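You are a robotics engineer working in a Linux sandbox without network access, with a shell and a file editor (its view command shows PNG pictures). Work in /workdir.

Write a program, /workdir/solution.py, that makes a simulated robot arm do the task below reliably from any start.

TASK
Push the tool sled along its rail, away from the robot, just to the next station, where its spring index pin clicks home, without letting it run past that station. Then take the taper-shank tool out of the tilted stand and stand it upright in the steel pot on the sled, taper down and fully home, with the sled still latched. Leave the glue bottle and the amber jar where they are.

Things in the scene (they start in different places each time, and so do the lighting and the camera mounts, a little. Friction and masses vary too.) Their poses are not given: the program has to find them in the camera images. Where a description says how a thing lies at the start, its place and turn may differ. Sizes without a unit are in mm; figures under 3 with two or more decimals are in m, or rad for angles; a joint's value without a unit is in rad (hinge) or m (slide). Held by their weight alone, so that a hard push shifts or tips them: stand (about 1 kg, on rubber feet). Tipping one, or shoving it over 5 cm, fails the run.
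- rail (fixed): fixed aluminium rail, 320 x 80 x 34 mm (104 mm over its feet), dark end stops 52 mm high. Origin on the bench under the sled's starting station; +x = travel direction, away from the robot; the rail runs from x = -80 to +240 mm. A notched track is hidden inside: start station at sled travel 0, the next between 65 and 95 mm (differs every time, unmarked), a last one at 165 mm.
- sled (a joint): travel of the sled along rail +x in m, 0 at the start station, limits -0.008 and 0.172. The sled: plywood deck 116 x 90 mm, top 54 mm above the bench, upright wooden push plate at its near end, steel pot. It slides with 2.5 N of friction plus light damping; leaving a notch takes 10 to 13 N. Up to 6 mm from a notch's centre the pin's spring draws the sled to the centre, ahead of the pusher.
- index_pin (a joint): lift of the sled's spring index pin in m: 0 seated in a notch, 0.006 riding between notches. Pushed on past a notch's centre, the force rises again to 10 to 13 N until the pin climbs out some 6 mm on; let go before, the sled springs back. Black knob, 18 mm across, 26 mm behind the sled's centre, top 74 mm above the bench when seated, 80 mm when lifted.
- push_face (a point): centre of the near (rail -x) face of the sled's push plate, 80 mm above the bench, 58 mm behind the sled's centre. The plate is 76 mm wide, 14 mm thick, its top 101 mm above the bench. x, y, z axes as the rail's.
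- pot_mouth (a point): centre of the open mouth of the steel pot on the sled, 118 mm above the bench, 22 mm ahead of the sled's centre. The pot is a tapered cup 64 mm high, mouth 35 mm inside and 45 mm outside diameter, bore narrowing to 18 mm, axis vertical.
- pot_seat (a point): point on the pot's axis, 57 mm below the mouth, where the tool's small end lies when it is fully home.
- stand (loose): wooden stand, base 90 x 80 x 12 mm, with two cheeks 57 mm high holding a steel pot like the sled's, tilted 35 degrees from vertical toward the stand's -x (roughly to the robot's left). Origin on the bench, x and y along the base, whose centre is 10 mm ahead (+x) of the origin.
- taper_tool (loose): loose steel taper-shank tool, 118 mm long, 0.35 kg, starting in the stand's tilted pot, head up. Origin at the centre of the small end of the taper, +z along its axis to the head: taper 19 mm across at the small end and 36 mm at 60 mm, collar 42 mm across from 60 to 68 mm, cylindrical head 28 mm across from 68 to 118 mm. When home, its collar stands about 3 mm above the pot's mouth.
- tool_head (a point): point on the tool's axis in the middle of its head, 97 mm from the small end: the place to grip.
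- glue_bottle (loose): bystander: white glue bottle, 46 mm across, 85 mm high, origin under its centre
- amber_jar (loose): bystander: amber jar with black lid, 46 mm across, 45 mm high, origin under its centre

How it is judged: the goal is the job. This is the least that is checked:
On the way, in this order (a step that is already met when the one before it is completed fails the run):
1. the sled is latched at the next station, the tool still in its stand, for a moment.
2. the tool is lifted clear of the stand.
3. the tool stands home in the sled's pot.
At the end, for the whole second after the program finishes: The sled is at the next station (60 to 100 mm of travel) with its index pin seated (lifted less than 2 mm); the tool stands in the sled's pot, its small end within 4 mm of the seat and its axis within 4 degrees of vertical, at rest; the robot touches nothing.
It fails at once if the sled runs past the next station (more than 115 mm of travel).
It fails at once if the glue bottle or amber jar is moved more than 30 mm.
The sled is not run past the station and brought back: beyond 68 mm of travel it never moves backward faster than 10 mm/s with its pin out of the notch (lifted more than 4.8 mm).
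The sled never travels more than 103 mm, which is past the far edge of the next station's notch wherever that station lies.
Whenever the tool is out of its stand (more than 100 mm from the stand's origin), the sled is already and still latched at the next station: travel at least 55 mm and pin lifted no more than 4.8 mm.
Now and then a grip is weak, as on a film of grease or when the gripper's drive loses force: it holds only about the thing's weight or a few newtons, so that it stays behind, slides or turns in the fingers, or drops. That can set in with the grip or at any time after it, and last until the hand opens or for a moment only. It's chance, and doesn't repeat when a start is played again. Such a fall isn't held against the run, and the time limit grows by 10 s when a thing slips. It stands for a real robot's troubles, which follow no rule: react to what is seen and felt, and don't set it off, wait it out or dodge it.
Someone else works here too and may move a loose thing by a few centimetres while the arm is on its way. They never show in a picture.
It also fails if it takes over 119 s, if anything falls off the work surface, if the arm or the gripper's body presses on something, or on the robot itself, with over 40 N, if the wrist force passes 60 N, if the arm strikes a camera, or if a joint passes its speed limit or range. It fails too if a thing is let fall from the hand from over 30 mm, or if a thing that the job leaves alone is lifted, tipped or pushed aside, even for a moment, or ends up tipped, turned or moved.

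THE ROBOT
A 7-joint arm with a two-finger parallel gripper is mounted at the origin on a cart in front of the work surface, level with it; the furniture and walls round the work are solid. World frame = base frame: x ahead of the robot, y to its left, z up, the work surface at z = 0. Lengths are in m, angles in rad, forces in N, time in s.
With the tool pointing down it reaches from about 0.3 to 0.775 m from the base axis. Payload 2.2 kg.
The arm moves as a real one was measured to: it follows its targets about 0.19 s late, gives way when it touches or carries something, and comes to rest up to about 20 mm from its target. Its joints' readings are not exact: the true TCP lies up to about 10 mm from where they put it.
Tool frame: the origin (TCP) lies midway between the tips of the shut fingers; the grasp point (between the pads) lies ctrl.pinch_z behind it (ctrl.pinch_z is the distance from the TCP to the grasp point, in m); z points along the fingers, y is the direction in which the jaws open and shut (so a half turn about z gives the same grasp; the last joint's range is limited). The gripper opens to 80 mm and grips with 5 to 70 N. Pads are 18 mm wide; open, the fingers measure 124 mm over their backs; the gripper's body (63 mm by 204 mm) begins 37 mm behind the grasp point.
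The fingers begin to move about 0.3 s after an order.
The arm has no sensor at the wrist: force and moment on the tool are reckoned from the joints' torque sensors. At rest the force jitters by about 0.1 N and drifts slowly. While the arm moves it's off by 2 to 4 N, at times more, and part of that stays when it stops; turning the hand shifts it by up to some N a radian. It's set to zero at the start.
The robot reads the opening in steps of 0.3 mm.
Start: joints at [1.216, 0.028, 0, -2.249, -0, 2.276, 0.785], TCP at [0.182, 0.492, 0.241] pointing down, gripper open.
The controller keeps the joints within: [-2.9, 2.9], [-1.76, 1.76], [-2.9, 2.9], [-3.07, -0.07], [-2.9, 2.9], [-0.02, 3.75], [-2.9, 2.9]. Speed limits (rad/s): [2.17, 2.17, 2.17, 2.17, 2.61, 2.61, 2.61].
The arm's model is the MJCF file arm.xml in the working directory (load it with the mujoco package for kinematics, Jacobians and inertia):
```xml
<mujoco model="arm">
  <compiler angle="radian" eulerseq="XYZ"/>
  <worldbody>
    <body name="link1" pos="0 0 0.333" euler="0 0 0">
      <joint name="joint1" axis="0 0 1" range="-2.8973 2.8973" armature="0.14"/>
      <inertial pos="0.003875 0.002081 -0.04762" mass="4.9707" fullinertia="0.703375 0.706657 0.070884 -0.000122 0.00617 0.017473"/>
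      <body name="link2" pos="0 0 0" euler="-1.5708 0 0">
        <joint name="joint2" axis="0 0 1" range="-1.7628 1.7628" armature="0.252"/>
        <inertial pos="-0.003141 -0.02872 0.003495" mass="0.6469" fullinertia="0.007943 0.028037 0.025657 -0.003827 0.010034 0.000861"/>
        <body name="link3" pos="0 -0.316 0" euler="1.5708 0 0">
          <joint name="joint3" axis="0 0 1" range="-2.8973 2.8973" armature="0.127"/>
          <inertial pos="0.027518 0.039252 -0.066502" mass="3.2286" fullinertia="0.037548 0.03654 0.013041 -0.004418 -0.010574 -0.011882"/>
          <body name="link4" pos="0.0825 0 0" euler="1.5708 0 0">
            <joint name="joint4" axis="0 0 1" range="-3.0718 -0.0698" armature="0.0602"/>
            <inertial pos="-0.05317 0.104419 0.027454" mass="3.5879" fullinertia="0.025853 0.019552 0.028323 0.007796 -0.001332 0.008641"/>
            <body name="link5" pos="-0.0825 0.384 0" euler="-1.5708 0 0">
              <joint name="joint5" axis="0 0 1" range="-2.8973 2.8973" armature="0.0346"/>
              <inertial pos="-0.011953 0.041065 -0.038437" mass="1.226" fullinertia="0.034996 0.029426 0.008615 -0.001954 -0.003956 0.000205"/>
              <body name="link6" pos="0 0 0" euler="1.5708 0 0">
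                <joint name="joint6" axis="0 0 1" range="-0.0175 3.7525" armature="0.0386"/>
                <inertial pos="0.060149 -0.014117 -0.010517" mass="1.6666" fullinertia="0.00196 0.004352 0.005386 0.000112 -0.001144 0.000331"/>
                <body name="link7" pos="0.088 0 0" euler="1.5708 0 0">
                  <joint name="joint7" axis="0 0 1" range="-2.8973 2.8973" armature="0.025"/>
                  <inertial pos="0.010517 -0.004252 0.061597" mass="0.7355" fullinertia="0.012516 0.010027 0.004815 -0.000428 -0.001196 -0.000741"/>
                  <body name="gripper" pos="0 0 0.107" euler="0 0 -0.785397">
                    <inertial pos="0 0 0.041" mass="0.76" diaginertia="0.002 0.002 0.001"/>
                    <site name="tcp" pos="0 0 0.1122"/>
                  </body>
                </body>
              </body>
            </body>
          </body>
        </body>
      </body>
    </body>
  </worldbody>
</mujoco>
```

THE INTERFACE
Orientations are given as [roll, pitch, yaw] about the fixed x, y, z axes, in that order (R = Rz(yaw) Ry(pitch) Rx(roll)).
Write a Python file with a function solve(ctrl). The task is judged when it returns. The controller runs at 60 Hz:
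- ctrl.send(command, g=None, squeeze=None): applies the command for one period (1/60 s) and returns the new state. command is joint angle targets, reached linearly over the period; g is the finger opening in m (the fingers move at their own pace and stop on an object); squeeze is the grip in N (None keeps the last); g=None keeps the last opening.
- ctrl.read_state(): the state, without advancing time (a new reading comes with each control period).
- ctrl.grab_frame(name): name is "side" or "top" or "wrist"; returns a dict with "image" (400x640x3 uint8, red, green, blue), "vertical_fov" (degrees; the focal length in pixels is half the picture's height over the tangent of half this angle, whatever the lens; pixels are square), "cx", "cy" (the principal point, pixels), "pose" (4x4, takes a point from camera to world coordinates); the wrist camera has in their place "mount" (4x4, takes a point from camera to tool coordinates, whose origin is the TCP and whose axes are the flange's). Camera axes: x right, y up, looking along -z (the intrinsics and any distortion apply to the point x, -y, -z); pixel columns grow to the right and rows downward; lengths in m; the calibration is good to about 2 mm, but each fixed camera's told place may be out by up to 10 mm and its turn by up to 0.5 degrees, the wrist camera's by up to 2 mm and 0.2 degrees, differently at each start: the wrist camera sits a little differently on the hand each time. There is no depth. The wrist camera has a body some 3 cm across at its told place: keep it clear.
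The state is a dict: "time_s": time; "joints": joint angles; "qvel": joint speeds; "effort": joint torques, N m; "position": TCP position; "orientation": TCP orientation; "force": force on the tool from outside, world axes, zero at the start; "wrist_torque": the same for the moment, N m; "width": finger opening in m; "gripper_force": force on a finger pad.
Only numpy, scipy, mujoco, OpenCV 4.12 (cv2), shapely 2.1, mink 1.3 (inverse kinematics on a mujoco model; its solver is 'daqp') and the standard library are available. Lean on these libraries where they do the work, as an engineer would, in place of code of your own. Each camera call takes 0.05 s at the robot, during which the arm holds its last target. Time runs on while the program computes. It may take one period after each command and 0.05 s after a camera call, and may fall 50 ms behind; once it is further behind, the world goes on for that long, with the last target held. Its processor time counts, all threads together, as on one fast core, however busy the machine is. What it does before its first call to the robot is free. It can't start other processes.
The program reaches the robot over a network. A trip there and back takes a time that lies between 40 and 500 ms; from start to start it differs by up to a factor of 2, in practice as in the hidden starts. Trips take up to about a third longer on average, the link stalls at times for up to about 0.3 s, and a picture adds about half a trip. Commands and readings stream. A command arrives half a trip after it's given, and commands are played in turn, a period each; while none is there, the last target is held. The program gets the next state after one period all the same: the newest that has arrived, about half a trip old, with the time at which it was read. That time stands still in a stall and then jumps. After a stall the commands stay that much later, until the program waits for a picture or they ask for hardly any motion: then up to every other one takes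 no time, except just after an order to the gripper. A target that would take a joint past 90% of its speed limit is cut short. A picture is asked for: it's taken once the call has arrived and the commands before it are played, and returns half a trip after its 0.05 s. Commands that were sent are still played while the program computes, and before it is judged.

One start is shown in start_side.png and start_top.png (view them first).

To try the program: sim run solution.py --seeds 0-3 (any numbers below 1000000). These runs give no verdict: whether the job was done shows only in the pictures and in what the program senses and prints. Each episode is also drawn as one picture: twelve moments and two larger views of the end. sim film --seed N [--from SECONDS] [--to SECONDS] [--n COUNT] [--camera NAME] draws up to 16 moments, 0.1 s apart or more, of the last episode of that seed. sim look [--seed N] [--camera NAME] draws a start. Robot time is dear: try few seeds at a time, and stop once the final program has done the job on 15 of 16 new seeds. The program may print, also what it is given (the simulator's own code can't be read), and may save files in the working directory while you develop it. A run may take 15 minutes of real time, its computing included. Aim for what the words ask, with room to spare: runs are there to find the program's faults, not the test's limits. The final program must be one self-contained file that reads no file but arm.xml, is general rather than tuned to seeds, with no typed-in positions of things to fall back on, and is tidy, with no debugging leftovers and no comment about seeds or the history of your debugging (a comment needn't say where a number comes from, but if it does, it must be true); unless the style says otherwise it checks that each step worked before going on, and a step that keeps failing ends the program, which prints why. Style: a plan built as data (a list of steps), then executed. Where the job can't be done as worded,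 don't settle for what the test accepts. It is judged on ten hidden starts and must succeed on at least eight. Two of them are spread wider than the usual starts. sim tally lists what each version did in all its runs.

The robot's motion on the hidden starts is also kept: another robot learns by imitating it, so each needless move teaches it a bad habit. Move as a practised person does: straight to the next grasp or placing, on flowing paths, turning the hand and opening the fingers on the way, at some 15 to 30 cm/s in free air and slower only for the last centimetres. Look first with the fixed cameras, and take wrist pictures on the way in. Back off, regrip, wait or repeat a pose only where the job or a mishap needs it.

View /workdir/start_side.png

View /workdir/start_top.png

```bash
cd /workdir; ls -la; sim --help; sim run --help; sim look --help; sim film --help; nproc; python -V
```

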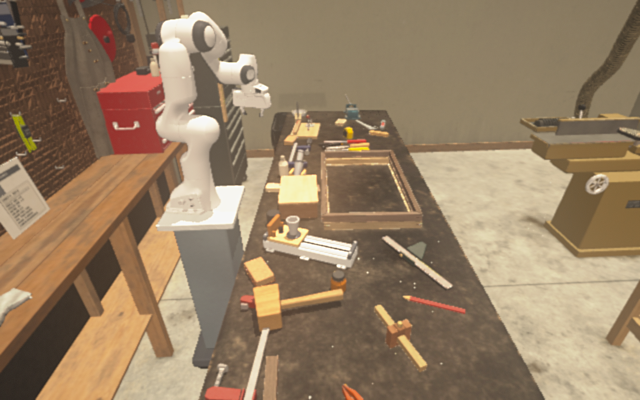

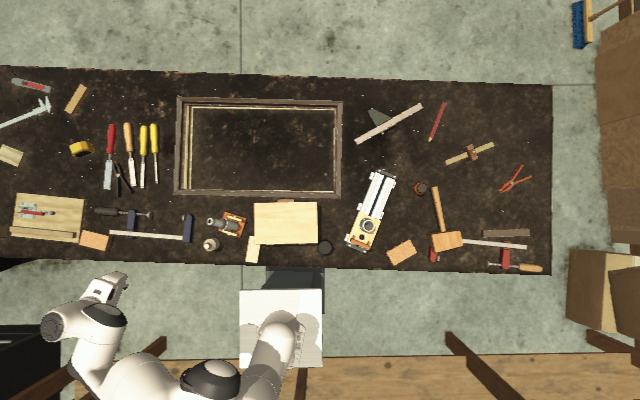

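```text
total 712
drwxr-xr-x  3 agent agent   4096 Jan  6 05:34 .
drwxr-xr-x 23 root  root    4096 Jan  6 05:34 ..
-rw-r--r--  1 agent agent   2540 Jan  1  1970 arm.xml
drwxr-xr-x  2 agent agent   4096 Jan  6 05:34 pics
-rw-r--r--  1 agent agent 333441 Jan  1  1970 start_side.png
-rw-r--r--  1 agent agent 375390 Jan  1  1970 start_top.png
usage: sim [-h] {run,look,film,tally} ...

positional arguments:
  {run,look,film,tally}

options:
  -h, --help            show this help message and exit
usage: sim run [-h] [--seeds SEEDS] [--film] program

positional arguments:
  program

options:
  -h, --help     show this help message and exit
  --seeds SEEDS
  --film
usage: sim look [-h] [--seed SEED] [--camera CAMERA]

options:
  -h, --help       show this help message and exit
  --seed SEED
  --camera CAMERA
usage: sim film [-h] [--seed SEED] [--from START] [--to STOP] [--n N]
                [--camera CAMERA]

options:
  -h, --help       show this help message and exit
  --seed SEED
  --from START
  --to STOP
  --n N
  --camera CAMERA
4
Python 3.13.15
```

```bash
cd /workdir; for s in 0 1 2; do sim look --seed $s; done; sim look --seed 0 --camera wrist; ls -la pics; sim tally
```

```text
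picture: /workdir/pics/look_1.png
picture: /workdir/pics/look_2.png
picture: /workdir/pics/look_3.png
picture: /workdir/pics/look_4.png
total 1292
drwxr-xr-x 2 agent agent   4096 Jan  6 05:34 .
drwxr-xr-x 3 agent agent   4096 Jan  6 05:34 ..
-rw-r--r-- 1 agent agent 338912 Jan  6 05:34 look_1.png
-rw-r--r-- 1 agent agent 343390 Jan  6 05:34 look_2.png
-rw-r--r-- 1 agent agent 346219 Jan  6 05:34 look_3.png
-rw-r--r-- 1 agent agent 282184 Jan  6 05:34 look_4.png
no runs yet
```

View /workdir/pics/look_1.png

View /workdir/pics/look_2.png

View /workdir/pics/look_4.png

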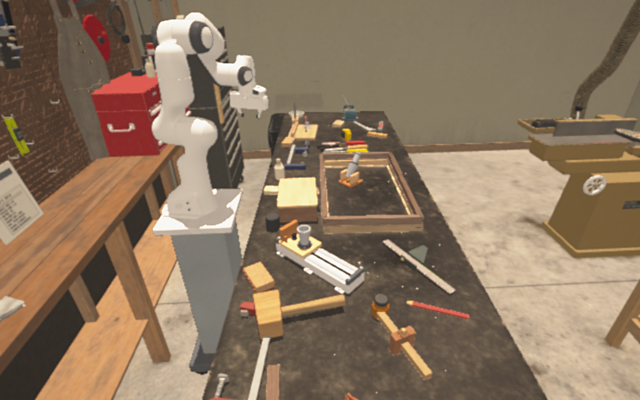

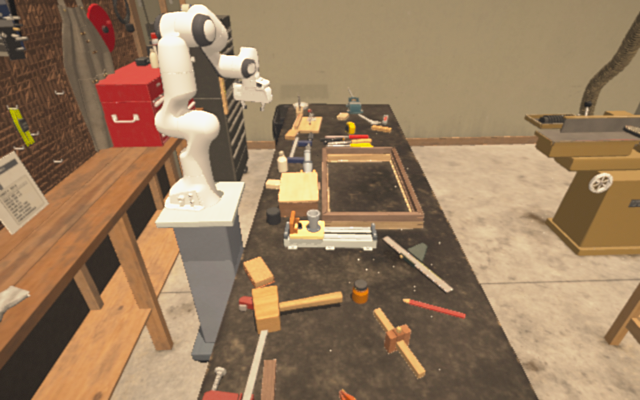

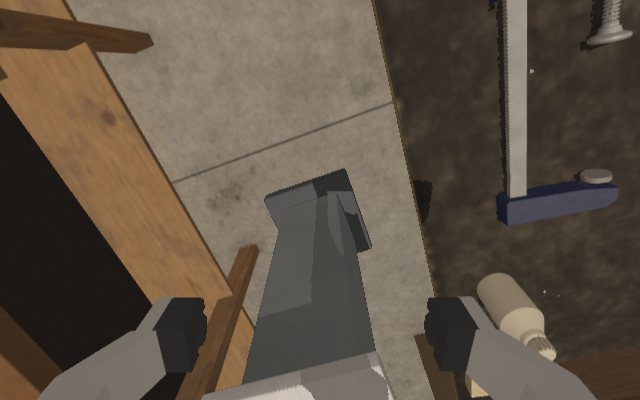

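```bash
cd /workdir; mkdir -p data; cat > cap.py <<'E'
import pickle, os, time, numpy as np
def solve(ctrl):
    d={}
    print(ctrl.read_state(), ctrl.pinch_z, [a for a in dir(ctrl) if a[0]!='_'])
    for n in ['top','side','wrist']:
        d[n]=ctrl.grab_frame(n)
        print(n, ctrl.read_state()['time_s'],{k:v for k,v in d[n].items() if k!='image'})
    d['state']=ctrl.read_state()
    i=len(os.listdir('data'))
    pickle.dump(d,open(f'data/cap{i}.pkl','wb'))
E
time sim run cap.py --seeds 0-3; ls data
for s in $(seq 4 19); do sim look --seed $s --camera top; done
```

```text
seed 0: ran (3.91 s)
  peaks (forces smoothed over 0.04 s; joint_speed as a share of its limit): {'wrist_N': 0.06, 'joint_speed': 0.0}
  printed:
    {'time_s': 0.0, 'joints': array([ 1.21587836e+00,  3.48683575e-02,  1.34300701e-04, -2.24822613e+00,
           -2.29578360e-07,  2.27628019e+00,  7.85440625e-01]), 'qvel': array([-8.56684125e-04,  4.08134401e-04, -8.73834755e-04, -9.11946363e-05,
            3.73631387e-04,  1.70109471e-03,  2.96033285e-04]), 'effort': array([-2.31246266e-02, -3.02642434e+01,  4.48513718e-02,  2.14454881e+01,
            4.69972163e-01,  2.47070358e+00, -2.94075134e-02]), 'position': array([0.18221314, 0.49185875, 0.23760565]), 'orientation': array([-3.14158844,  0.0068143 ,  1.21596914]), 'force': array([0., 0., 0.]), 'wrist_torque': array([-0.00330733, -0.0021393 , -0.00497474]), 'gripper_force': 0.0, 'width': 0.080352} 0.0088 ['Unreachable', 'grab_frame', 'pinch_z', 'read_state', 'send']
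    top 0.575 {'vertical_fov': 58.129159610221265, 'cx': 322.174919766256, 'cy': 197.55014842444018, 'pose': array([[-1.53950144e-04,  9.98606567e-01, -5.27721523e-02,
             4.46802748e-01],
           [-9.99999345e-01, -9.39063771e-05,  1.14027031e-03,
            -1.47507975e-01],
           [ 1.13372578e-03,  5.27722933e-02,  9.98605928e-01,
             1.41126731e+00],
           [ 0.00000000e+00,  0.00000000e+00,  0.00000000e+00,
             1.00000000e+00]])}
    side 1.5167 {'vertical_fov': 59.28393697642039, 'cx': 319.66091404506125, 'cy': 202.60432558146744, 'pose': array([[ 0.99843859,  0.04541475, -0.03252519,  0.45124857],
           [-0.05093857,  0.5012339 , -0.86381123, -1.30322776],
           [-0.02292704,  0.86411925,  0.50276463,  0.75523413],
           [ 0.        ,  0.        ,  0.        ,  1.        ]])}
    wrist 2.2833 {'vertical_fov': 64.5362212785995, 'cx': 315.55480190394394, 'cy': 194.88975402933218, 'mount': array([[ 8.77936434e-04,  9.29452293e-01,  3.68941274e-01,
             7.95011182e-02],
           [ 9.99999571e-01, -7.06717198e-04, -5.99217687e-04,
             5.87474061e-04],
           [-2.96207110e-04,  3.68941642e-01, -9.29452515e-01,
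            -9.25239988e-02],
           [ 0.00000000e+00,  0.00000000e+00,  0.00000000e+00,
             1.00000000e+00]])}
seed 1: ran (2.98 s)
  peaks (forces smoothed over 0.04 s; joint_speed as a share of its limit): {'wrist_N': 0.06, 'joint_speed': 0.0}
  printed:
    {'time_s': 0.0, 'joints': array([ 1.21590441e+00,  3.48922335e-02,  9.79680258e-05, -2.24825206e+00,
            7.12996286e-06,  2.27634910e+00,  7.85389130e-01]), 'qvel': array([-0.00072934,  0.00073154,  0.00078758,  0.00066215,  0.00048294,
            0.0010401 ,  0.00054552]), 'effort': array([-1.97204077e-02, -3.02389127e+01,  5.70287250e-02,  2.14756414e+01,
            4.92536359e-01,  2.48043231e+00, -2.98041228e-02]), 'position': array([0.18221833, 0.49185926, 0.23758791]), 'orientation': array([-3.14158379,  0.0067952 ,  1.2160056 ]), 'force': array([0., 0., 0.]), 'wrist_torque': array([ 0.00490913, -0.01123185,  0.00332306]), 'gripper_force': 0.0, 'width': 0.080352} 0.0088 ['Unreachable', 'grab_frame', 'pinch_z', 'read_state', 'send']
    top 0.4 {'vertical_fov': 58.129159610221265, 'cx': 322.174919766256, 'cy': 197.55014842444018, 'pose': array([[-0.01916764,  0.99940831, -0.02855943,  0.44163187],
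           [-0.9998107 , -0.01906429,  0.00388685, -0.15668863],
           [ 0.00334009,  0.02862853,  0.99958454,  1.40360758],
           [ 0.        ,  0.        ,  0.        ,  1.        ]])}
    side 0.8833 {'vertical_fov': 59.28393697642039, 'cx': 319.66091404506125, 'cy': 202.60432558146744, 'pose': array([[ 0.99938381,  0.02715822, -0.02223572,  0.46894247],
           [-0.03328017,  0.5318532 , -0.84618237, -1.29865196],
           [-0.01115467,  0.84640097,  0.53242931,  0.77891739],
           [ 0.        ,  0.        ,  0.        ,  1.        ]])}
    wrist 1.4167 {'vertical_fov': 64.5362212785995, 'cx': 315.55480190394394, 'cy': 194.88975402933218, 'mount': array([[ 8.77936434e-04,  9.29452293e-01,  3.68941274e-01,
             7.95011157e-02],
           [ 9.99999571e-01, -7.06717198e-04, -5.99217687e-04,
             5.87808291e-04],
           [-2.96207110e-04,  3.68941642e-01, -9.29452515e-01,
            -9.25242469e-02],
           [ 0.00000000e+00,  0.00000000e+00,  0.00000000e+00,
             1.00000000e+00]])}
seed 2: ran (3.03 s)
  peaks (forces smoothed over 0.04 s; joint_speed as a share of its limit): {'wrist_N': 0.06, 'joint_speed': 0.0}
  printed:
    {'time_s': 0.0, 'joints': array([ 1.21593948e+00,  3.48931252e-02,  1.14724008e-04, -2.24822856e+00,
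           -2.12146481e-05,  2.27637000e+00,  7.85406493e-01]), 'qvel': array([ 0.00055698,  0.00107898,  0.00036923, -0.00072605,  0.00037544,
            0.00059576,  0.00027633]), 'effort': array([-2.35816007e-02, -3.02621634e+01,  1.91701084e-02,  2.14452119e+01,
            4.76911757e-01,  2.47242273e+00, -5.68065853e-02]), 'position': array([0.18220061, 0.49188087, 0.23759938]), 'orientation': array([3.14158054, 0.00675169, 1.21605843]), 'force': array([0., 0., 0.]), 'wrist_torque': array([ 0.00123635,  0.0064501 , -0.00351297]), 'gripper_force': 0.0, 'width': 0.080352} 0.0088 ['Unreachable', 'grab_frame', 'pinch_z', 'read_state', 'send']
    top 0.3583 {'vertical_fov': 58.129159610221265, 'cx': 322.174919766256, 'cy': 197.55014842444018, 'pose': array([[-0.03005884,  0.99816914, -0.05248651,  0.43141036],
           [-0.99953303, -0.03030557, -0.00391118, -0.16612612],
           [-0.00549465,  0.05234443,  0.99861397,  1.43694555],
           [ 0.        ,  0.        ,  0.        ,  1.        ]])}
    side 0.975 {'vertical_fov': 59.28393697642039, 'cx': 319.66091404506125, 'cy': 202.60432558146744, 'pose': array([[ 0.99899835,  0.03182346, -0.03145729,  0.47512815],
           [-0.0431245 ,  0.49712297, -0.86660777, -1.30124042],
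           [-0.01194032,  0.86709631,  0.4979974 ,  0.77471194],
           [ 0.        ,  0.        ,  0.        ,  1.        ]])}
    wrist 1.55 {'vertical_fov': 64.5362212785995, 'cx': 315.55480190394394, 'cy': 194.88975402933218, 'mount': array([[ 8.77936434e-04,  9.29452293e-01,  3.68941274e-01,
             7.95008915e-02],
           [ 9.99999571e-01, -7.06717198e-04, -5.99217687e-04,
             5.91241475e-04],
           [-2.96207110e-04,  3.68941642e-01, -9.29452515e-01,
            -9.25260252e-02],
           [ 0.00000000e+00,  0.00000000e+00,  0.00000000e+00,
             1.00000000e+00]])}
seed 3: ran (3.48 s)
  peaks (forces smoothed over 0.04 s; joint_speed as a share of its limit): {'wrist_N': 0.06, 'joint_speed': 0.0}
  printed:
    {'time_s': 0.0, 'joints': array([ 1.21591421e+00,  3.48884375e-02,  8.87028199e-05, -2.24823152e+00,
            4.21940073e-05,  2.27633537e+00,  7.85414708e-01]), 'qvel': array([ 1.02421113e-04,  1.25084668e-03, -3.24489338e-04, -5.23294047e-04,
           -4.64514630e-05, -1.50756304e-04,  1.62773024e-04]), 'effort': array([ 2.13558266e-03, -3.02513463e+01,  3.23949467e-02,  2.14220786e+01,
            4.76253207e-01,  2.48712526e+00, -2.45175138e-02]), 'position': array([0.18221648, 0.49186606, 0.23759757]), 'orientation': array([-3.14155774,  0.00678459,  1.21595782]), 'force': array([0., 0., 0.]), 'wrist_torque': array([-0.00326724, -0.00454205, -0.00694558]), 'gripper_force': 0.0, 'width': 0.080352} 0.0088 ['Unreachable', 'grab_frame', 'pinch_z', 'read_state', 'send']
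    top 0.5167 {'vertical_fov': 58.129159610221265, 'cx': 322.174919766256, 'cy': 197.55014842444018, 'pose': array([[-1.23660488e-02,  9.99262817e-01, -3.63442383e-02,
             4.46195235e-01],
           [-9.99923276e-01, -1.23841440e-02, -2.72796684e-04,
            -1.66303224e-01],
           [-7.22687864e-04,  3.63380764e-02,  9.99339293e-01,
             1.43101862e+00],
           [ 0.00000000e+00,  0.00000000e+00,  0.00000000e+00,
             1.00000000e+00]])}
    side 1.1583 {'vertical_fov': 59.28393697642039, 'cx': 319.66091404506125, 'cy': 202.60432558146744, 'pose': array([[ 0.99888785, -0.00165669, -0.04712017,  0.45077325],
           [-0.03944134,  0.51823712, -0.85432702, -1.30191106],
           [ 0.02583478,  0.85523537,  0.51759543,  0.77210702],
           [ 0.        ,  0.        ,  0.        ,  1.        ]])}
    wrist 1.975 {'vertical_fov': 64.5362212785995, 'cx': 315.55480190394394, 'cy': 194.88975402933218, 'mount': array([[ 8.77936434e-04,  9.29452293e-01,  3.68941274e-01,
             7.95008534e-02],
           [ 9.99999571e-01, -7.06717198e-04, -5.99217687e-04,
             5.88754493e-04],
           [-2.96207110e-04,  3.68941642e-01, -9.29452515e-01,
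            -9.25239897e-02],
           [ 0.00000000e+00,  0.00000000e+00,  0.00000000e+00,
             1.00000000e+00]])}
4 run
cap0.pkl
cap1.pkl
cap2.pkl
cap3.pkl
picture: /workdir/pics/look_5.png
picture: /workdir/pics/look_6.png
picture: /workdir/pics/look_7.png
picture: /workdir/pics/look_8.png
picture: /workdir/pics/look_9.png
picture: /workdir/pics/look_10.png
picture: /workdir/pics/look_11.png
picture: /workdir/pics/look_12.png
picture: /workdir/pics/look_13.png
picture: /workdir/pics/look_14.png
picture: /workdir/pics/look_15.png
picture: /workdir/pics/look_16.png
picture: /workdir/pics/look_17.png
picture: /workdir/pics/look_18.png
picture: /workdir/pics/look_19.png
picture: /workdir/pics/look_20.png

real	0m5.697s
user	0m0.018s
sys	0m0.007s
```

```bash
cd /workdir; cat > m.py <<'E'
import cv2,numpy as np,pickle
ims=[cv2.imread(f'pics/look_{i}.png')[60:300,140:460] for i in range(5,21)]
ims=[cv2.resize(i,None,fx=1.5,fy=1.5,interpolation=cv2.INTER_CUBIC) for i in ims]
cv2.imwrite('m.png',np.vstack([np.hstack(ims[i*4:i*4+4]) for i in range(4)]))
ims=[cv2.resize(pickle.load(open(f'data/cap{i}.pkl','rb'))['top']['image'][90:280,160:460,::-1],None,fx=3,fy=3,interpolation=cv2.INTER_CUBIC) for i in range(4)]
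cv2.imwrite('m2.png',np.vstack([np.hstack(ims[i*2:i*2+2]) for i in range(2)]))
E
python m.py
```

View /workdir/m.png

View /workdir/m2.png

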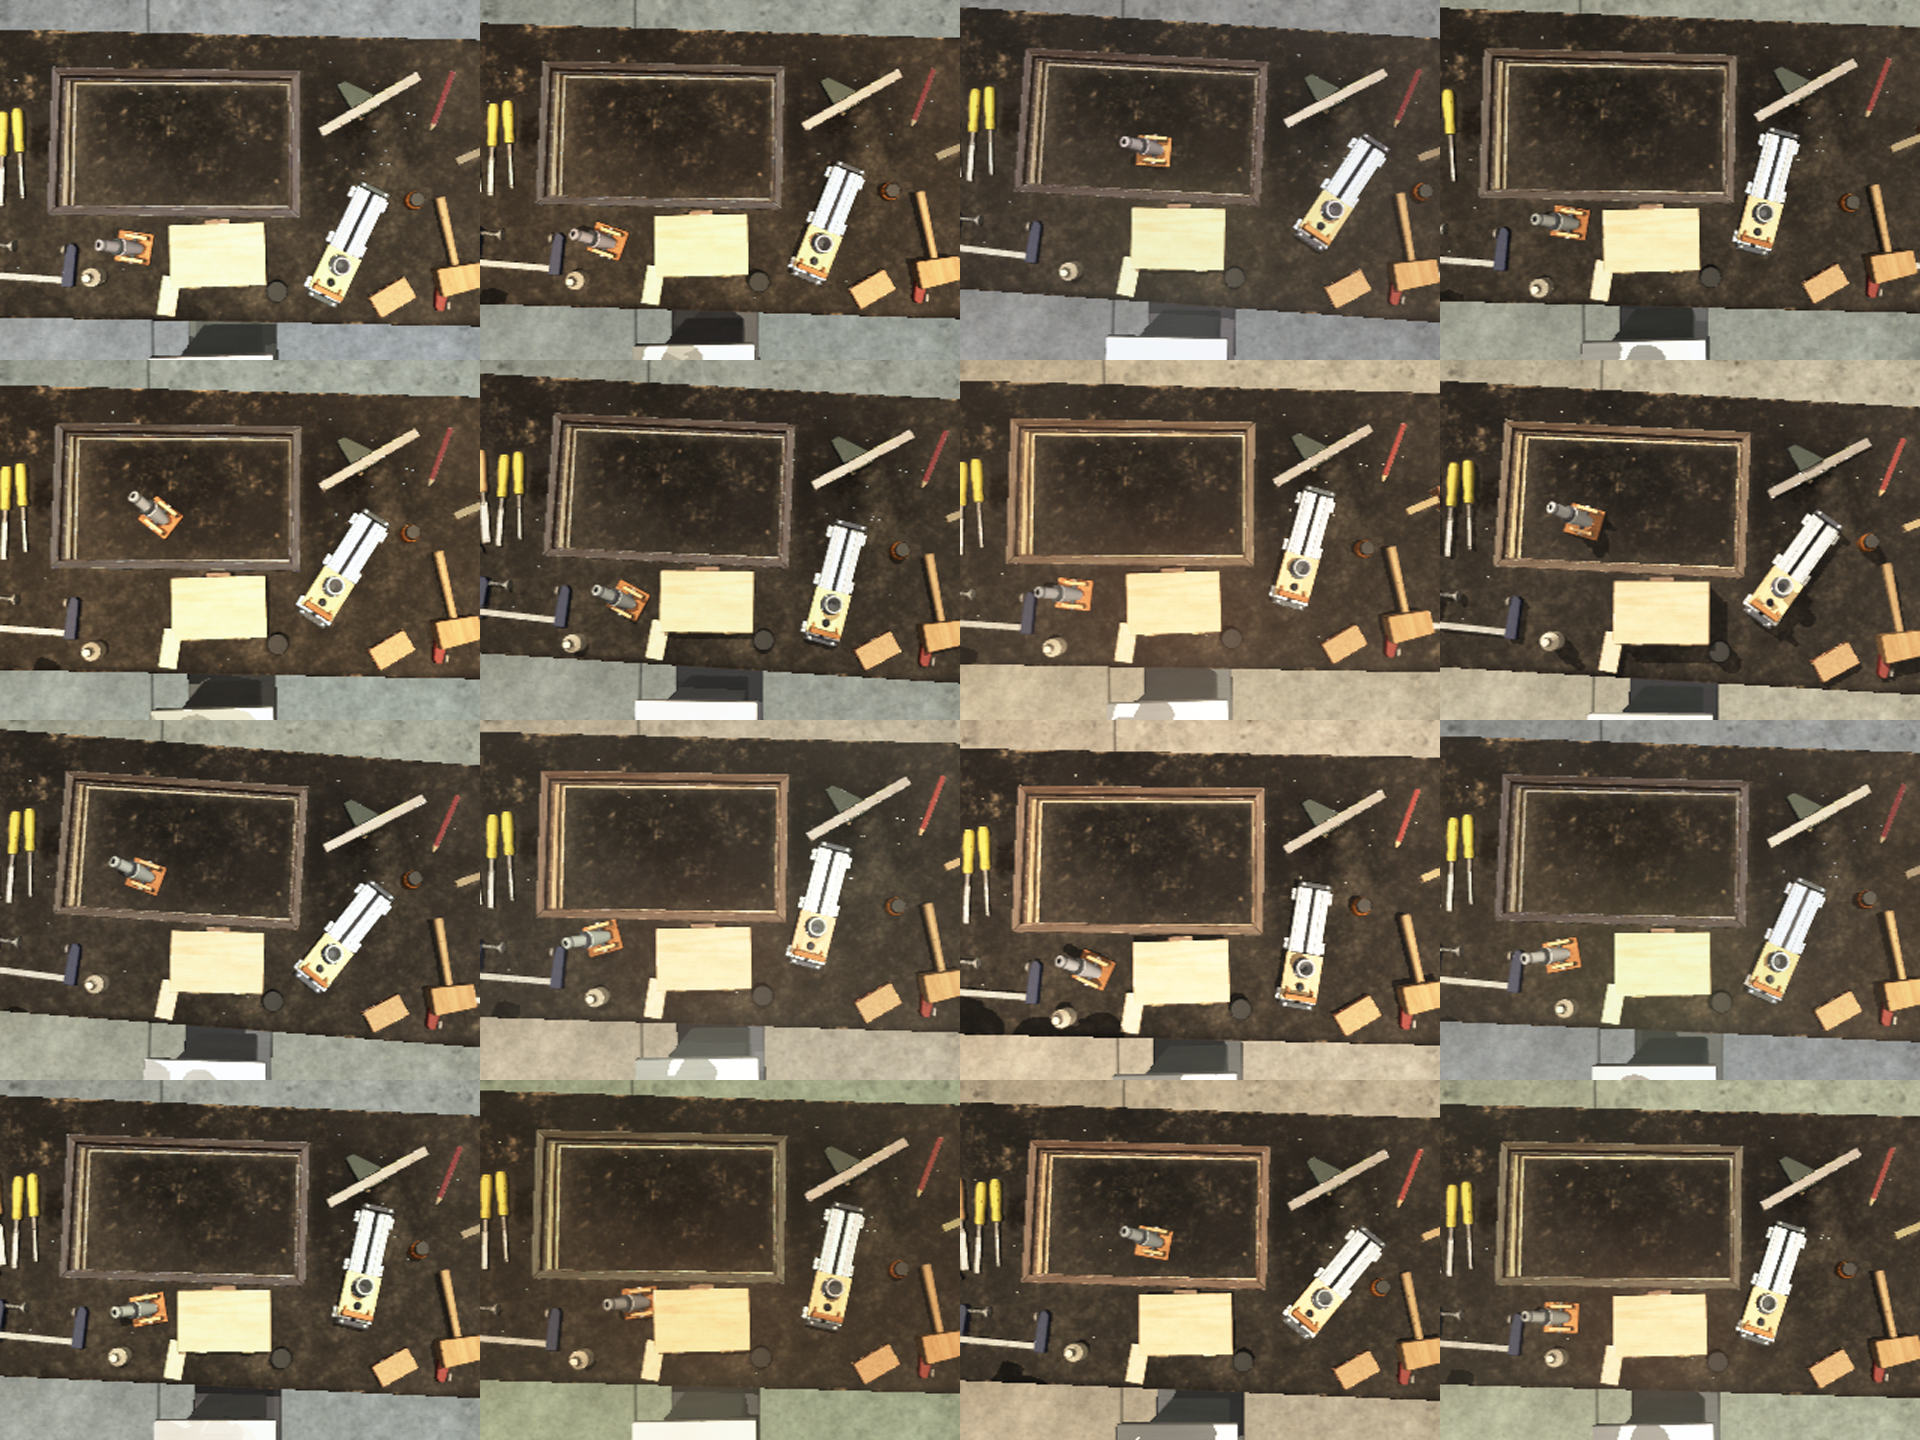

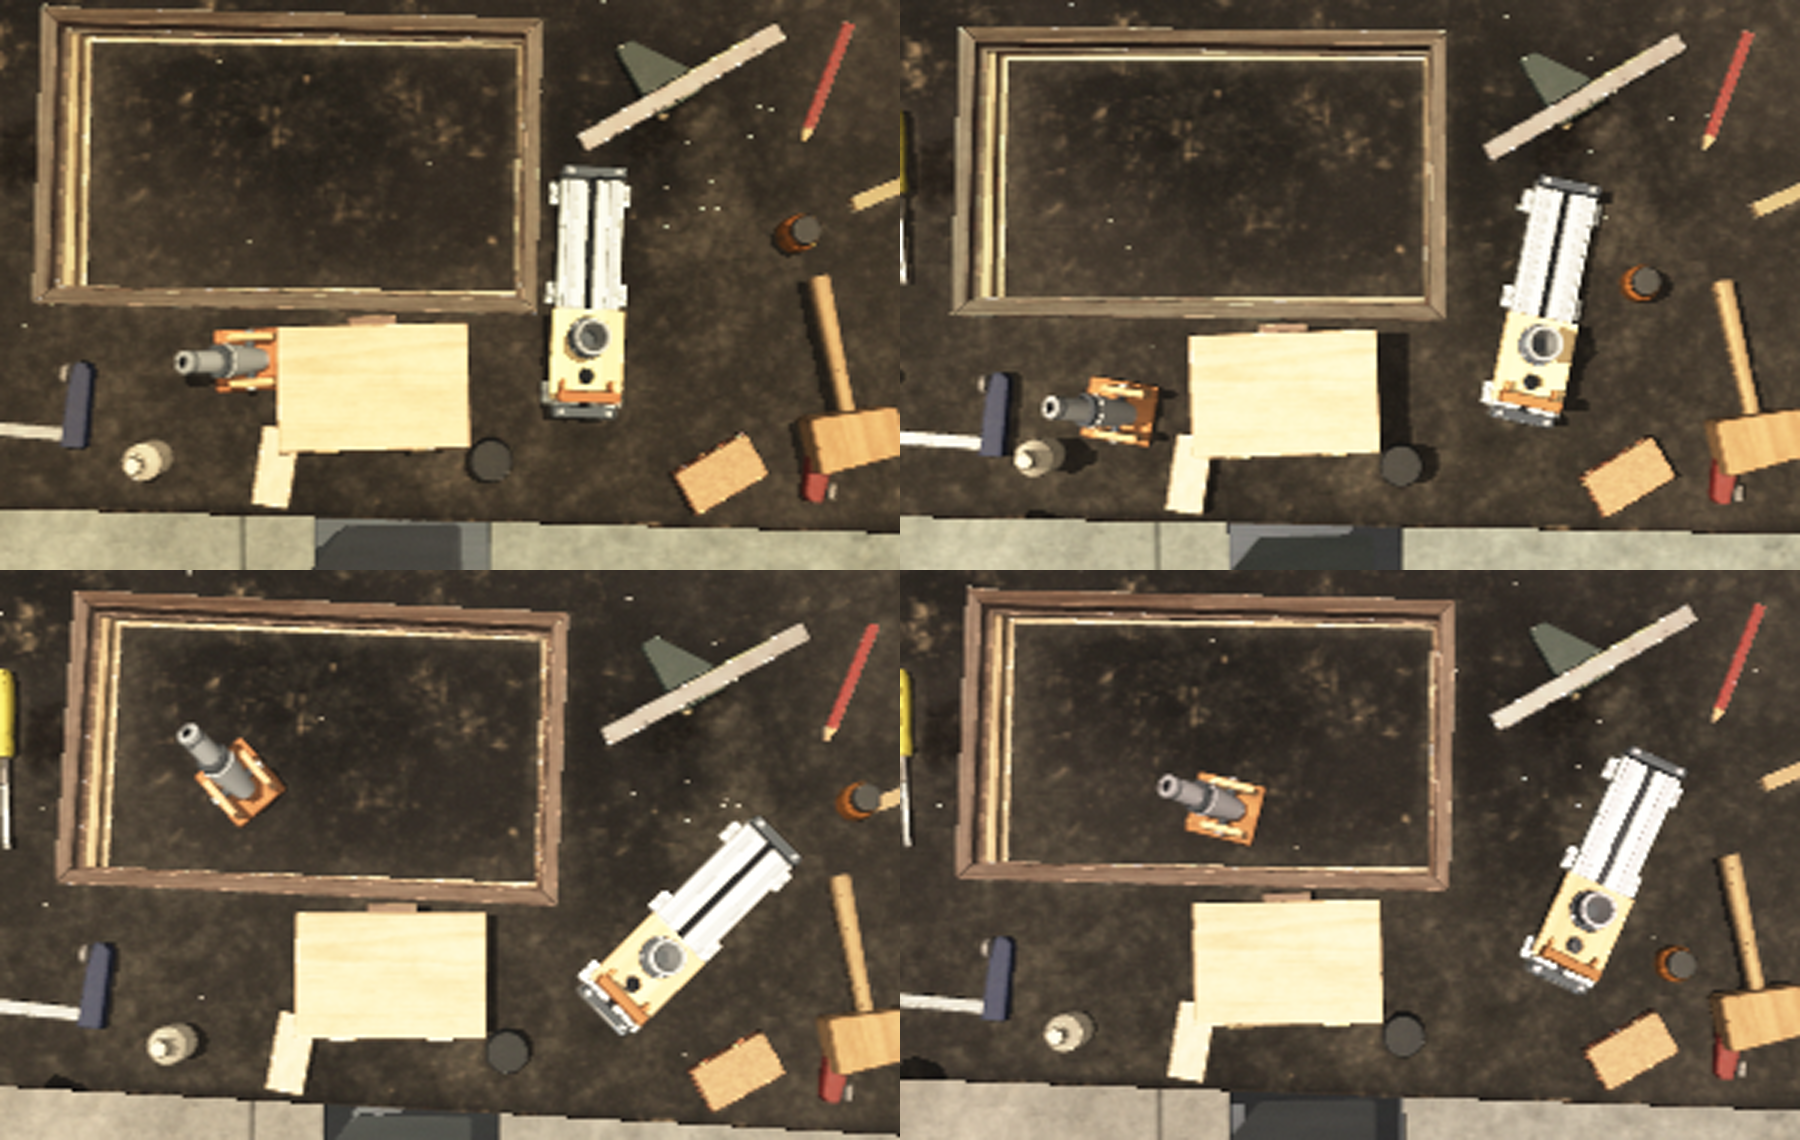

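```bash
cd /workdir; cat > m.py <<'E'
import cv2,numpy as np,pickle
def ray(f,u,v,z):
    F=200/np.tan(np.radians(f['vertical_fov'])/2)
    d=f['pose'][:3,:3]@np.array([(u-f['cx'])/F,-(v-f['cy'])/F,-1]);o=f['pose'][:3,3]
    return o+d*(z-o[2])/d[2]
pts={0:[(590,337),(595,172),(183,362),(245,360)],1:[(643,342),(672,185),(150,407),(225,410)],2:[(662,388),(777,270),(187,165),(240,212)],3:[(697,341),(757,192),(268,214),(328,240)]}
for i in range(4):
    f=pickle.load(open(f'data/cap{i}.pkl','rb'))['top']
    print(i,f['pose'][:3,3])
    for (u,v),z in zip(pts[i],[.118,.052,.12,.012]): print(ray(f,u/3+160-.33,v/3+90-.33,z).round(3))
ims=[cv2.resize(pickle.load(open(f'data/cap{i}.pkl','rb'))['side']['image'][130:320,220:440,::-1],None,fx=4,fy=4,interpolation=cv2.INTER_CUBIC) for i in range(4)]
cv2.imwrite('m2.png',np.vstack([np.hstack(ims[i*2:i*2+2]) for i in range(2)]))
E
python m.py; python -c "import matplotlib; print(matplotlib.__version__)"
```

View /workdir/m2.png

```text
0 [ 0.44163187 -0.15668863  1.40360758]
[ 0.46  -0.283  0.118]
[ 0.668 -0.301  0.052]
[0.44  0.201 0.12 ]
[0.441 0.151 0.012]
1 [ 0.43141036 -0.16612612  1.43694555]
[ 0.473 -0.35   0.118]
[ 0.676 -0.404  0.052]
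[0.411 0.253 0.12 ]
[0.403 0.189 0.012]
2 [ 0.44680275 -0.14750797  1.41126731]
[ 0.438 -0.358  0.118]
[ 0.587 -0.515  0.052]
[0.707 0.214 0.12 ]
[0.667 0.174 0.012]
3 [ 0.44619524 -0.16630322  1.43101862]
[ 0.47  -0.42   0.118]
[ 0.661 -0.514  0.052]
[0.631 0.1   0.12 ]
[0.611 0.043 0.012]
Traceback (most recent call last):
  File "<string>", line 1, in <module>
    import matplotlib; print(matplotlib.__version__)
    ^^^^^^^^^^^^^^^^^
ModuleNotFoundError: No module named 'matplotlib'
```

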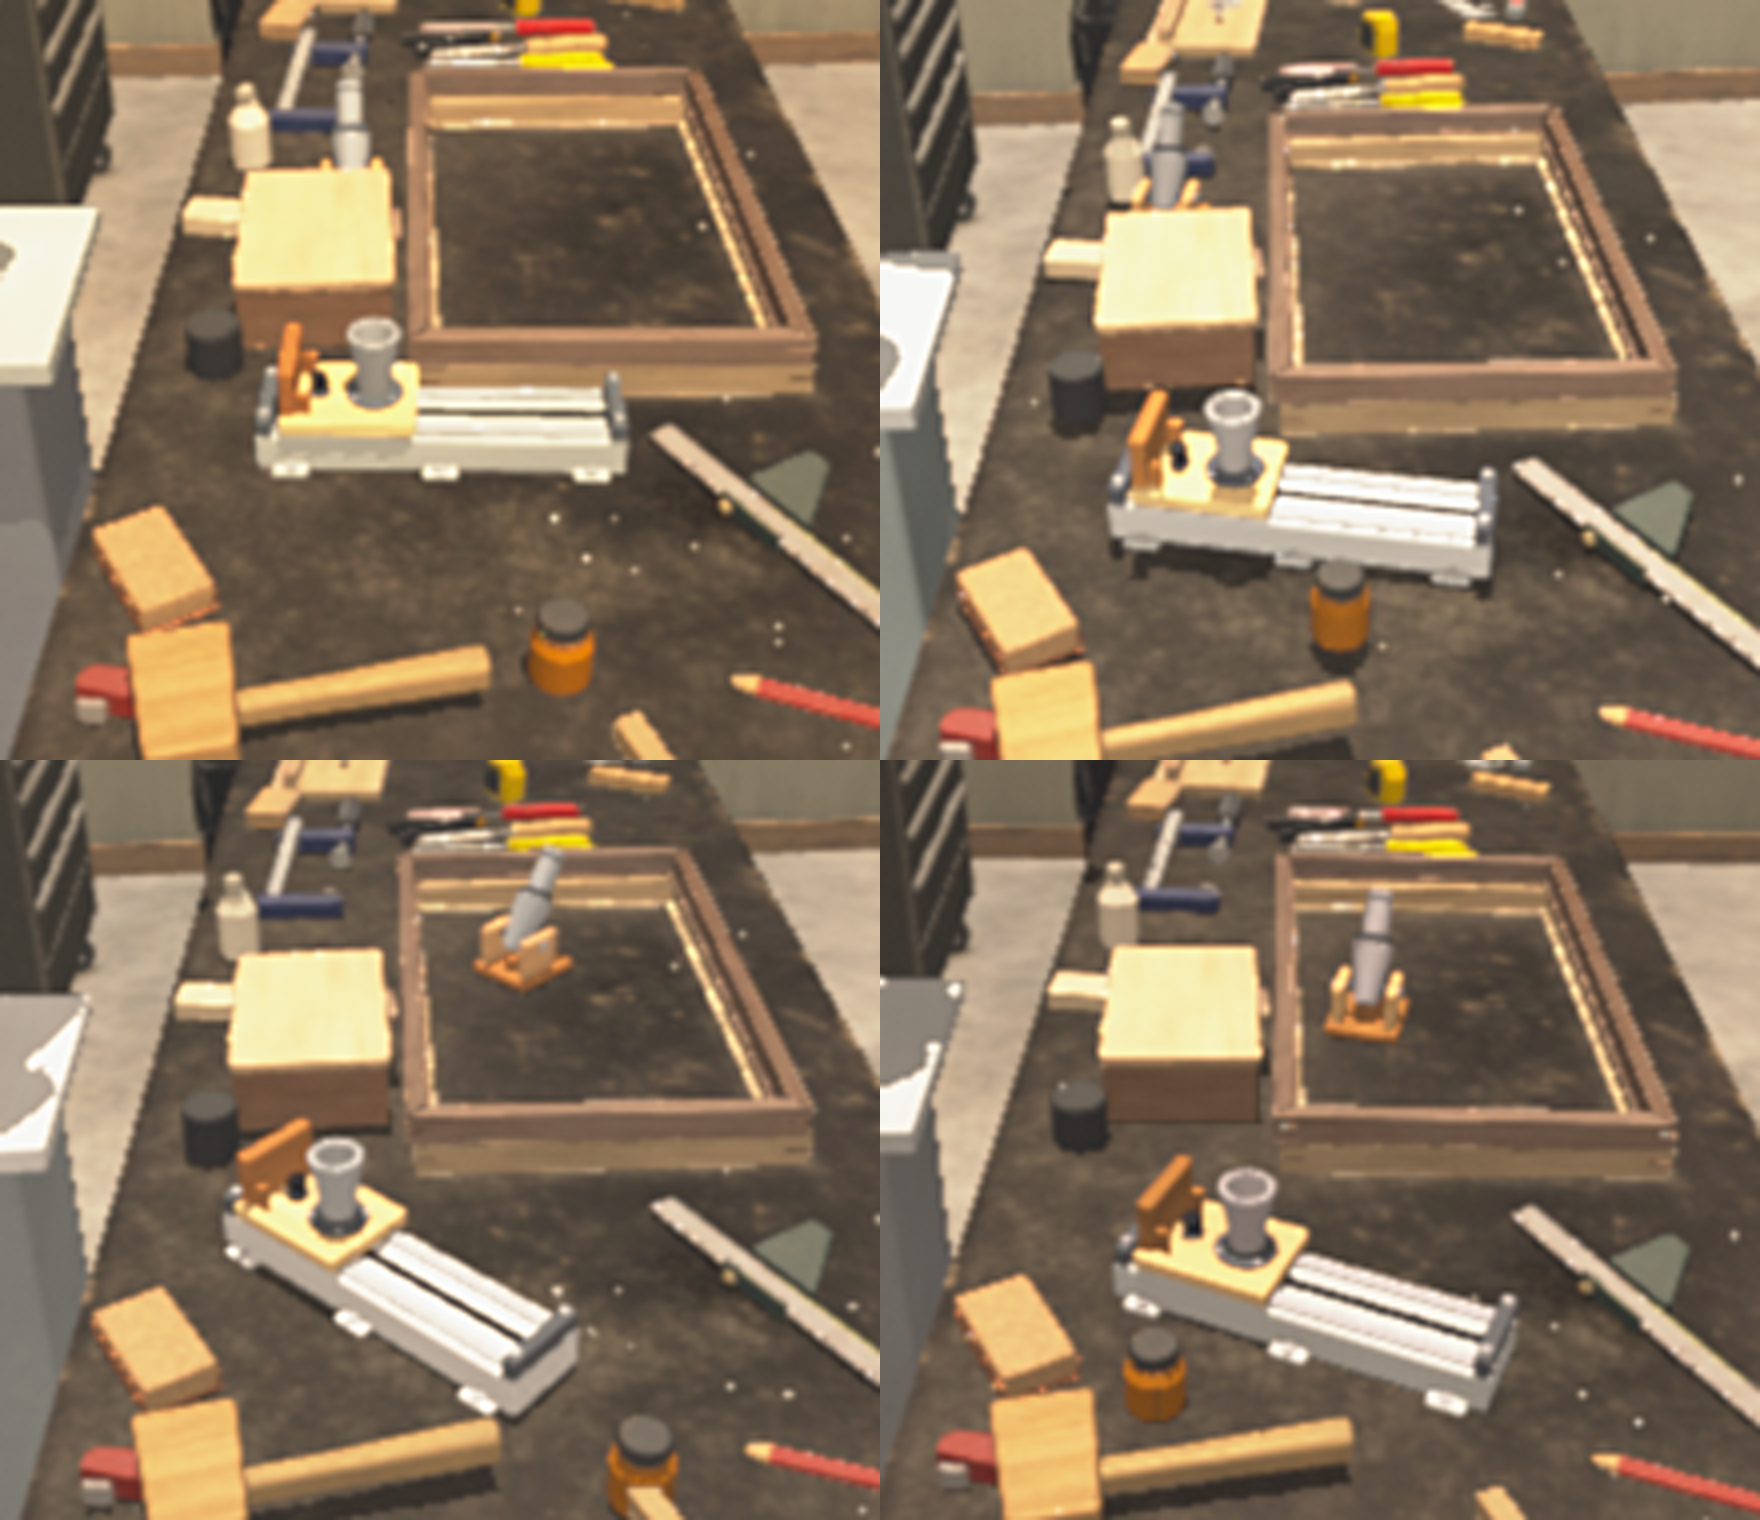

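```bash
cd /workdir; cat > ex.py <<'E'
import pickle, numpy as np, mujoco, mink
from scipy.spatial.transform import Rotation as Rot, Slerp
m=mujoco.MjModel.from_xml_path('arm.xml')
cfg=mink.Configuration(m)
task=mink.FrameTask('tcp','site',1.0,0.5)
post=mink.PostureTask(m,cost=[0,0,0.02,0,0,0,0])
post.set_target(np.zeros(7))
def ik(q,p,R):
    cfg.update(q); task.set_target(mink.SE3.from_rotation_and_translation(mink.SO3.from_matrix(R),p))
    for i in range(2): cfg.integrate_inplace(mink.solve_ik(cfg,[task,post],1.0,'daqp',1e-5),1.0)
    return cfg.q.copy()
def down(yaw,tilt=0): return (Rot.from_euler('z',yaw)*Rot.from_euler('y',tilt)*Rot.from_euler('x',np.pi)).as_matrix()
def solve(ctrl):
    log=[];pics=[]
    S={'q':np.array([1.216, 0.028, 0, -2.249, -0, 2.276, 0.785])}
    cfg.update(S['q']);T=cfg.get_transform_frame_to_world('tcp','site').as_matrix();S['p']=T[:3,3];S['R']=T[:3,:3]
    def send(g=None,tag=''):
        s=ctrl.send(S['q'],g);log.append(dict(s,cmd=S['q'].copy(),pc=S['p'].copy(),tag=tag))
    def move(p,R,T,g=None,lin=False,tag=''):
        p0=S['p'].copy();sl=Slerp([0,1],Rot.from_matrix([S['R'],R]));n=int(T*60)
        for i in range(1,n+1):
            u=i/n;u=u if lin else u**3*(10-15*u+6*u*u)
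            S['p']=p0+(np.array(p)-p0)*u;S['R']=sl(min(u,1)).as_matrix();S['q']=ik(S['q'],S['p'],S['R']);send(g,tag)
    def pic(n='wrist'):
        for i in range(45): send()
        f=ctrl.grab_frame(n);f['state']=ctrl.read_state();f['name']=n;pics.append(f)
        print(len(pics)-1,f['state']['time_s'],((f['state']['position']-S['p'])*1e3).round(1),np.degrees((Rot.from_euler('xyz',f['state']['orientation'])*Rot.from_matrix(S['R']).inv()).as_rotvec()).round(2),f['state']['force'].round(1))
    pic('top');pic('side')
    yaw=np.radians(-26);ex=np.array([np.cos(yaw),np.sin(yaw),0]);pot=np.array([.47,-.42,0]);Z=np.array([0,0,1.])
    face=pot-.08*ex
    move([.45,.1,.25],down(.2),2.5,0.0)
    move(face-.03*ex+.22*Z,down(yaw),2.5);pic()
    move(face-.03*ex+.14*Z,down(yaw),1);pic()
    move(face-.03*ex+.075*Z,down(yaw),1);pic()
    move(face+.03*ex+.075*Z,down(yaw),4,lin=True,tag='push');pic()
    move(face+.095*ex+.075*Z,down(yaw),6.5,lin=True,tag='push2');pic()
    move(face+.06*ex+.075*Z,down(yaw),1);pic()
    move(face+.06*ex+.2*Z,down(yaw),1,.08);pic()
    h=np.array([.631,.1,.12]);y=np.radians(72);a=np.array([np.cos(y)*.574,np.sin(y)*.574,.819])
    move(h+[0,-.03,.12],down(y),3.5);pic()
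    R=down(y,np.radians(35))
    move(h+.1*a,R,1.5);pic()
    move(h+.05*a,R,1);pic();pic('top');pic('side')
    pickle.dump((log,pics),open('data/ex.pkl','wb'))
E
time sim run ex.py --seeds 3
cat > m.py <<'E'
import cv2,numpy as np,pickle
log,pics=pickle.load(open('data/ex.pkl','rb'))
ims=[p['image'][...,::-1] for p in pics[2:14]]
cv2.imwrite('m2.png',np.vstack([np.hstack(ims[i*3:i*3+3]) for i in range(4)]))
E
python m.py
```

View /workdir/m2.png

```text
seed 3: ran (48.05 s, 0.09 s of it while the program computed)
  peaks (forces smoothed over 0.04 s; joint_speed as a share of its limit): {'wrist_N': 15.89, 'joint_speed': 0.39}
  printed:
    0 1.175 [-0.1 -0.3 -3.3] [-0.31  0.12 -0.03] [-0.2 -0.1 -0.1]
    1 2.7083 [-0.1 -0.2 -3.2] [-0.31  0.11 -0.02] [-0.4 -0.3 -0.2]
    2 9.2083 [-1.8  3.5 -5.3] [ 0.16  0.2  -0.6 ] [-0.7 -1.1 -1.8]
    3 11.7333 [-0.3  1.7 -5.5] [ 0.72  0.88 -0.59] [-0.2 -1.9 -0.3]
    4 14.1917 [-2.7  3.7 -5.2] [ 0.62  0.88 -0.57] [ 0.3 -1.3 -1.2]
    5 19.75 [-10.7   3.6  -3.1] [0.31 0.37 0.74] [-4.  -0.1  0.4]
    6 27.8167 [-10.2   3.1  -2.5] [0.3 0.4 0.8] [-5.1 -0.9 -0.9]
    7 30.2583 [ 4.4 -1.6 -9.4] [0.67 0.8  0.5 ] [ 1.4 -2.1 -0.5]
    8 32.7917 [ 5.2 -2.3 -5.1] [-0.43 -0.43  0.48] [-0.2 -2.1 -2. ]
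    9 37.7667 [-1.5 -1.3 -6. ] [ 0.15 -0.69 -0.93] [-0.2 -1.5 -1. ]
    10 40.8583 [-1.1  0.7 -7. ] [1.42 0.27 0.79] [-1.5 -1.1 -2.3]
    11 43.3583 [ 0.3  1.4 -4.5] [0.42 1.46 0.07] [-0.2  0.4 -1.6]
    12 44.9583 [ 0.3  1.4 -4.5] [0.42 1.45 0.06] [-0.7  0.7 -1.7]
    13 46.4333 [ 0.3  1.4 -4.5] [0.42 1.46 0.06] [-0.6  0.6 -1.8]
seed 3 drawn, picture: /workdir/pics/film_5_3.png
1 run

real	0m49.829s
user	0m0.028s
sys	0m0.001s
```

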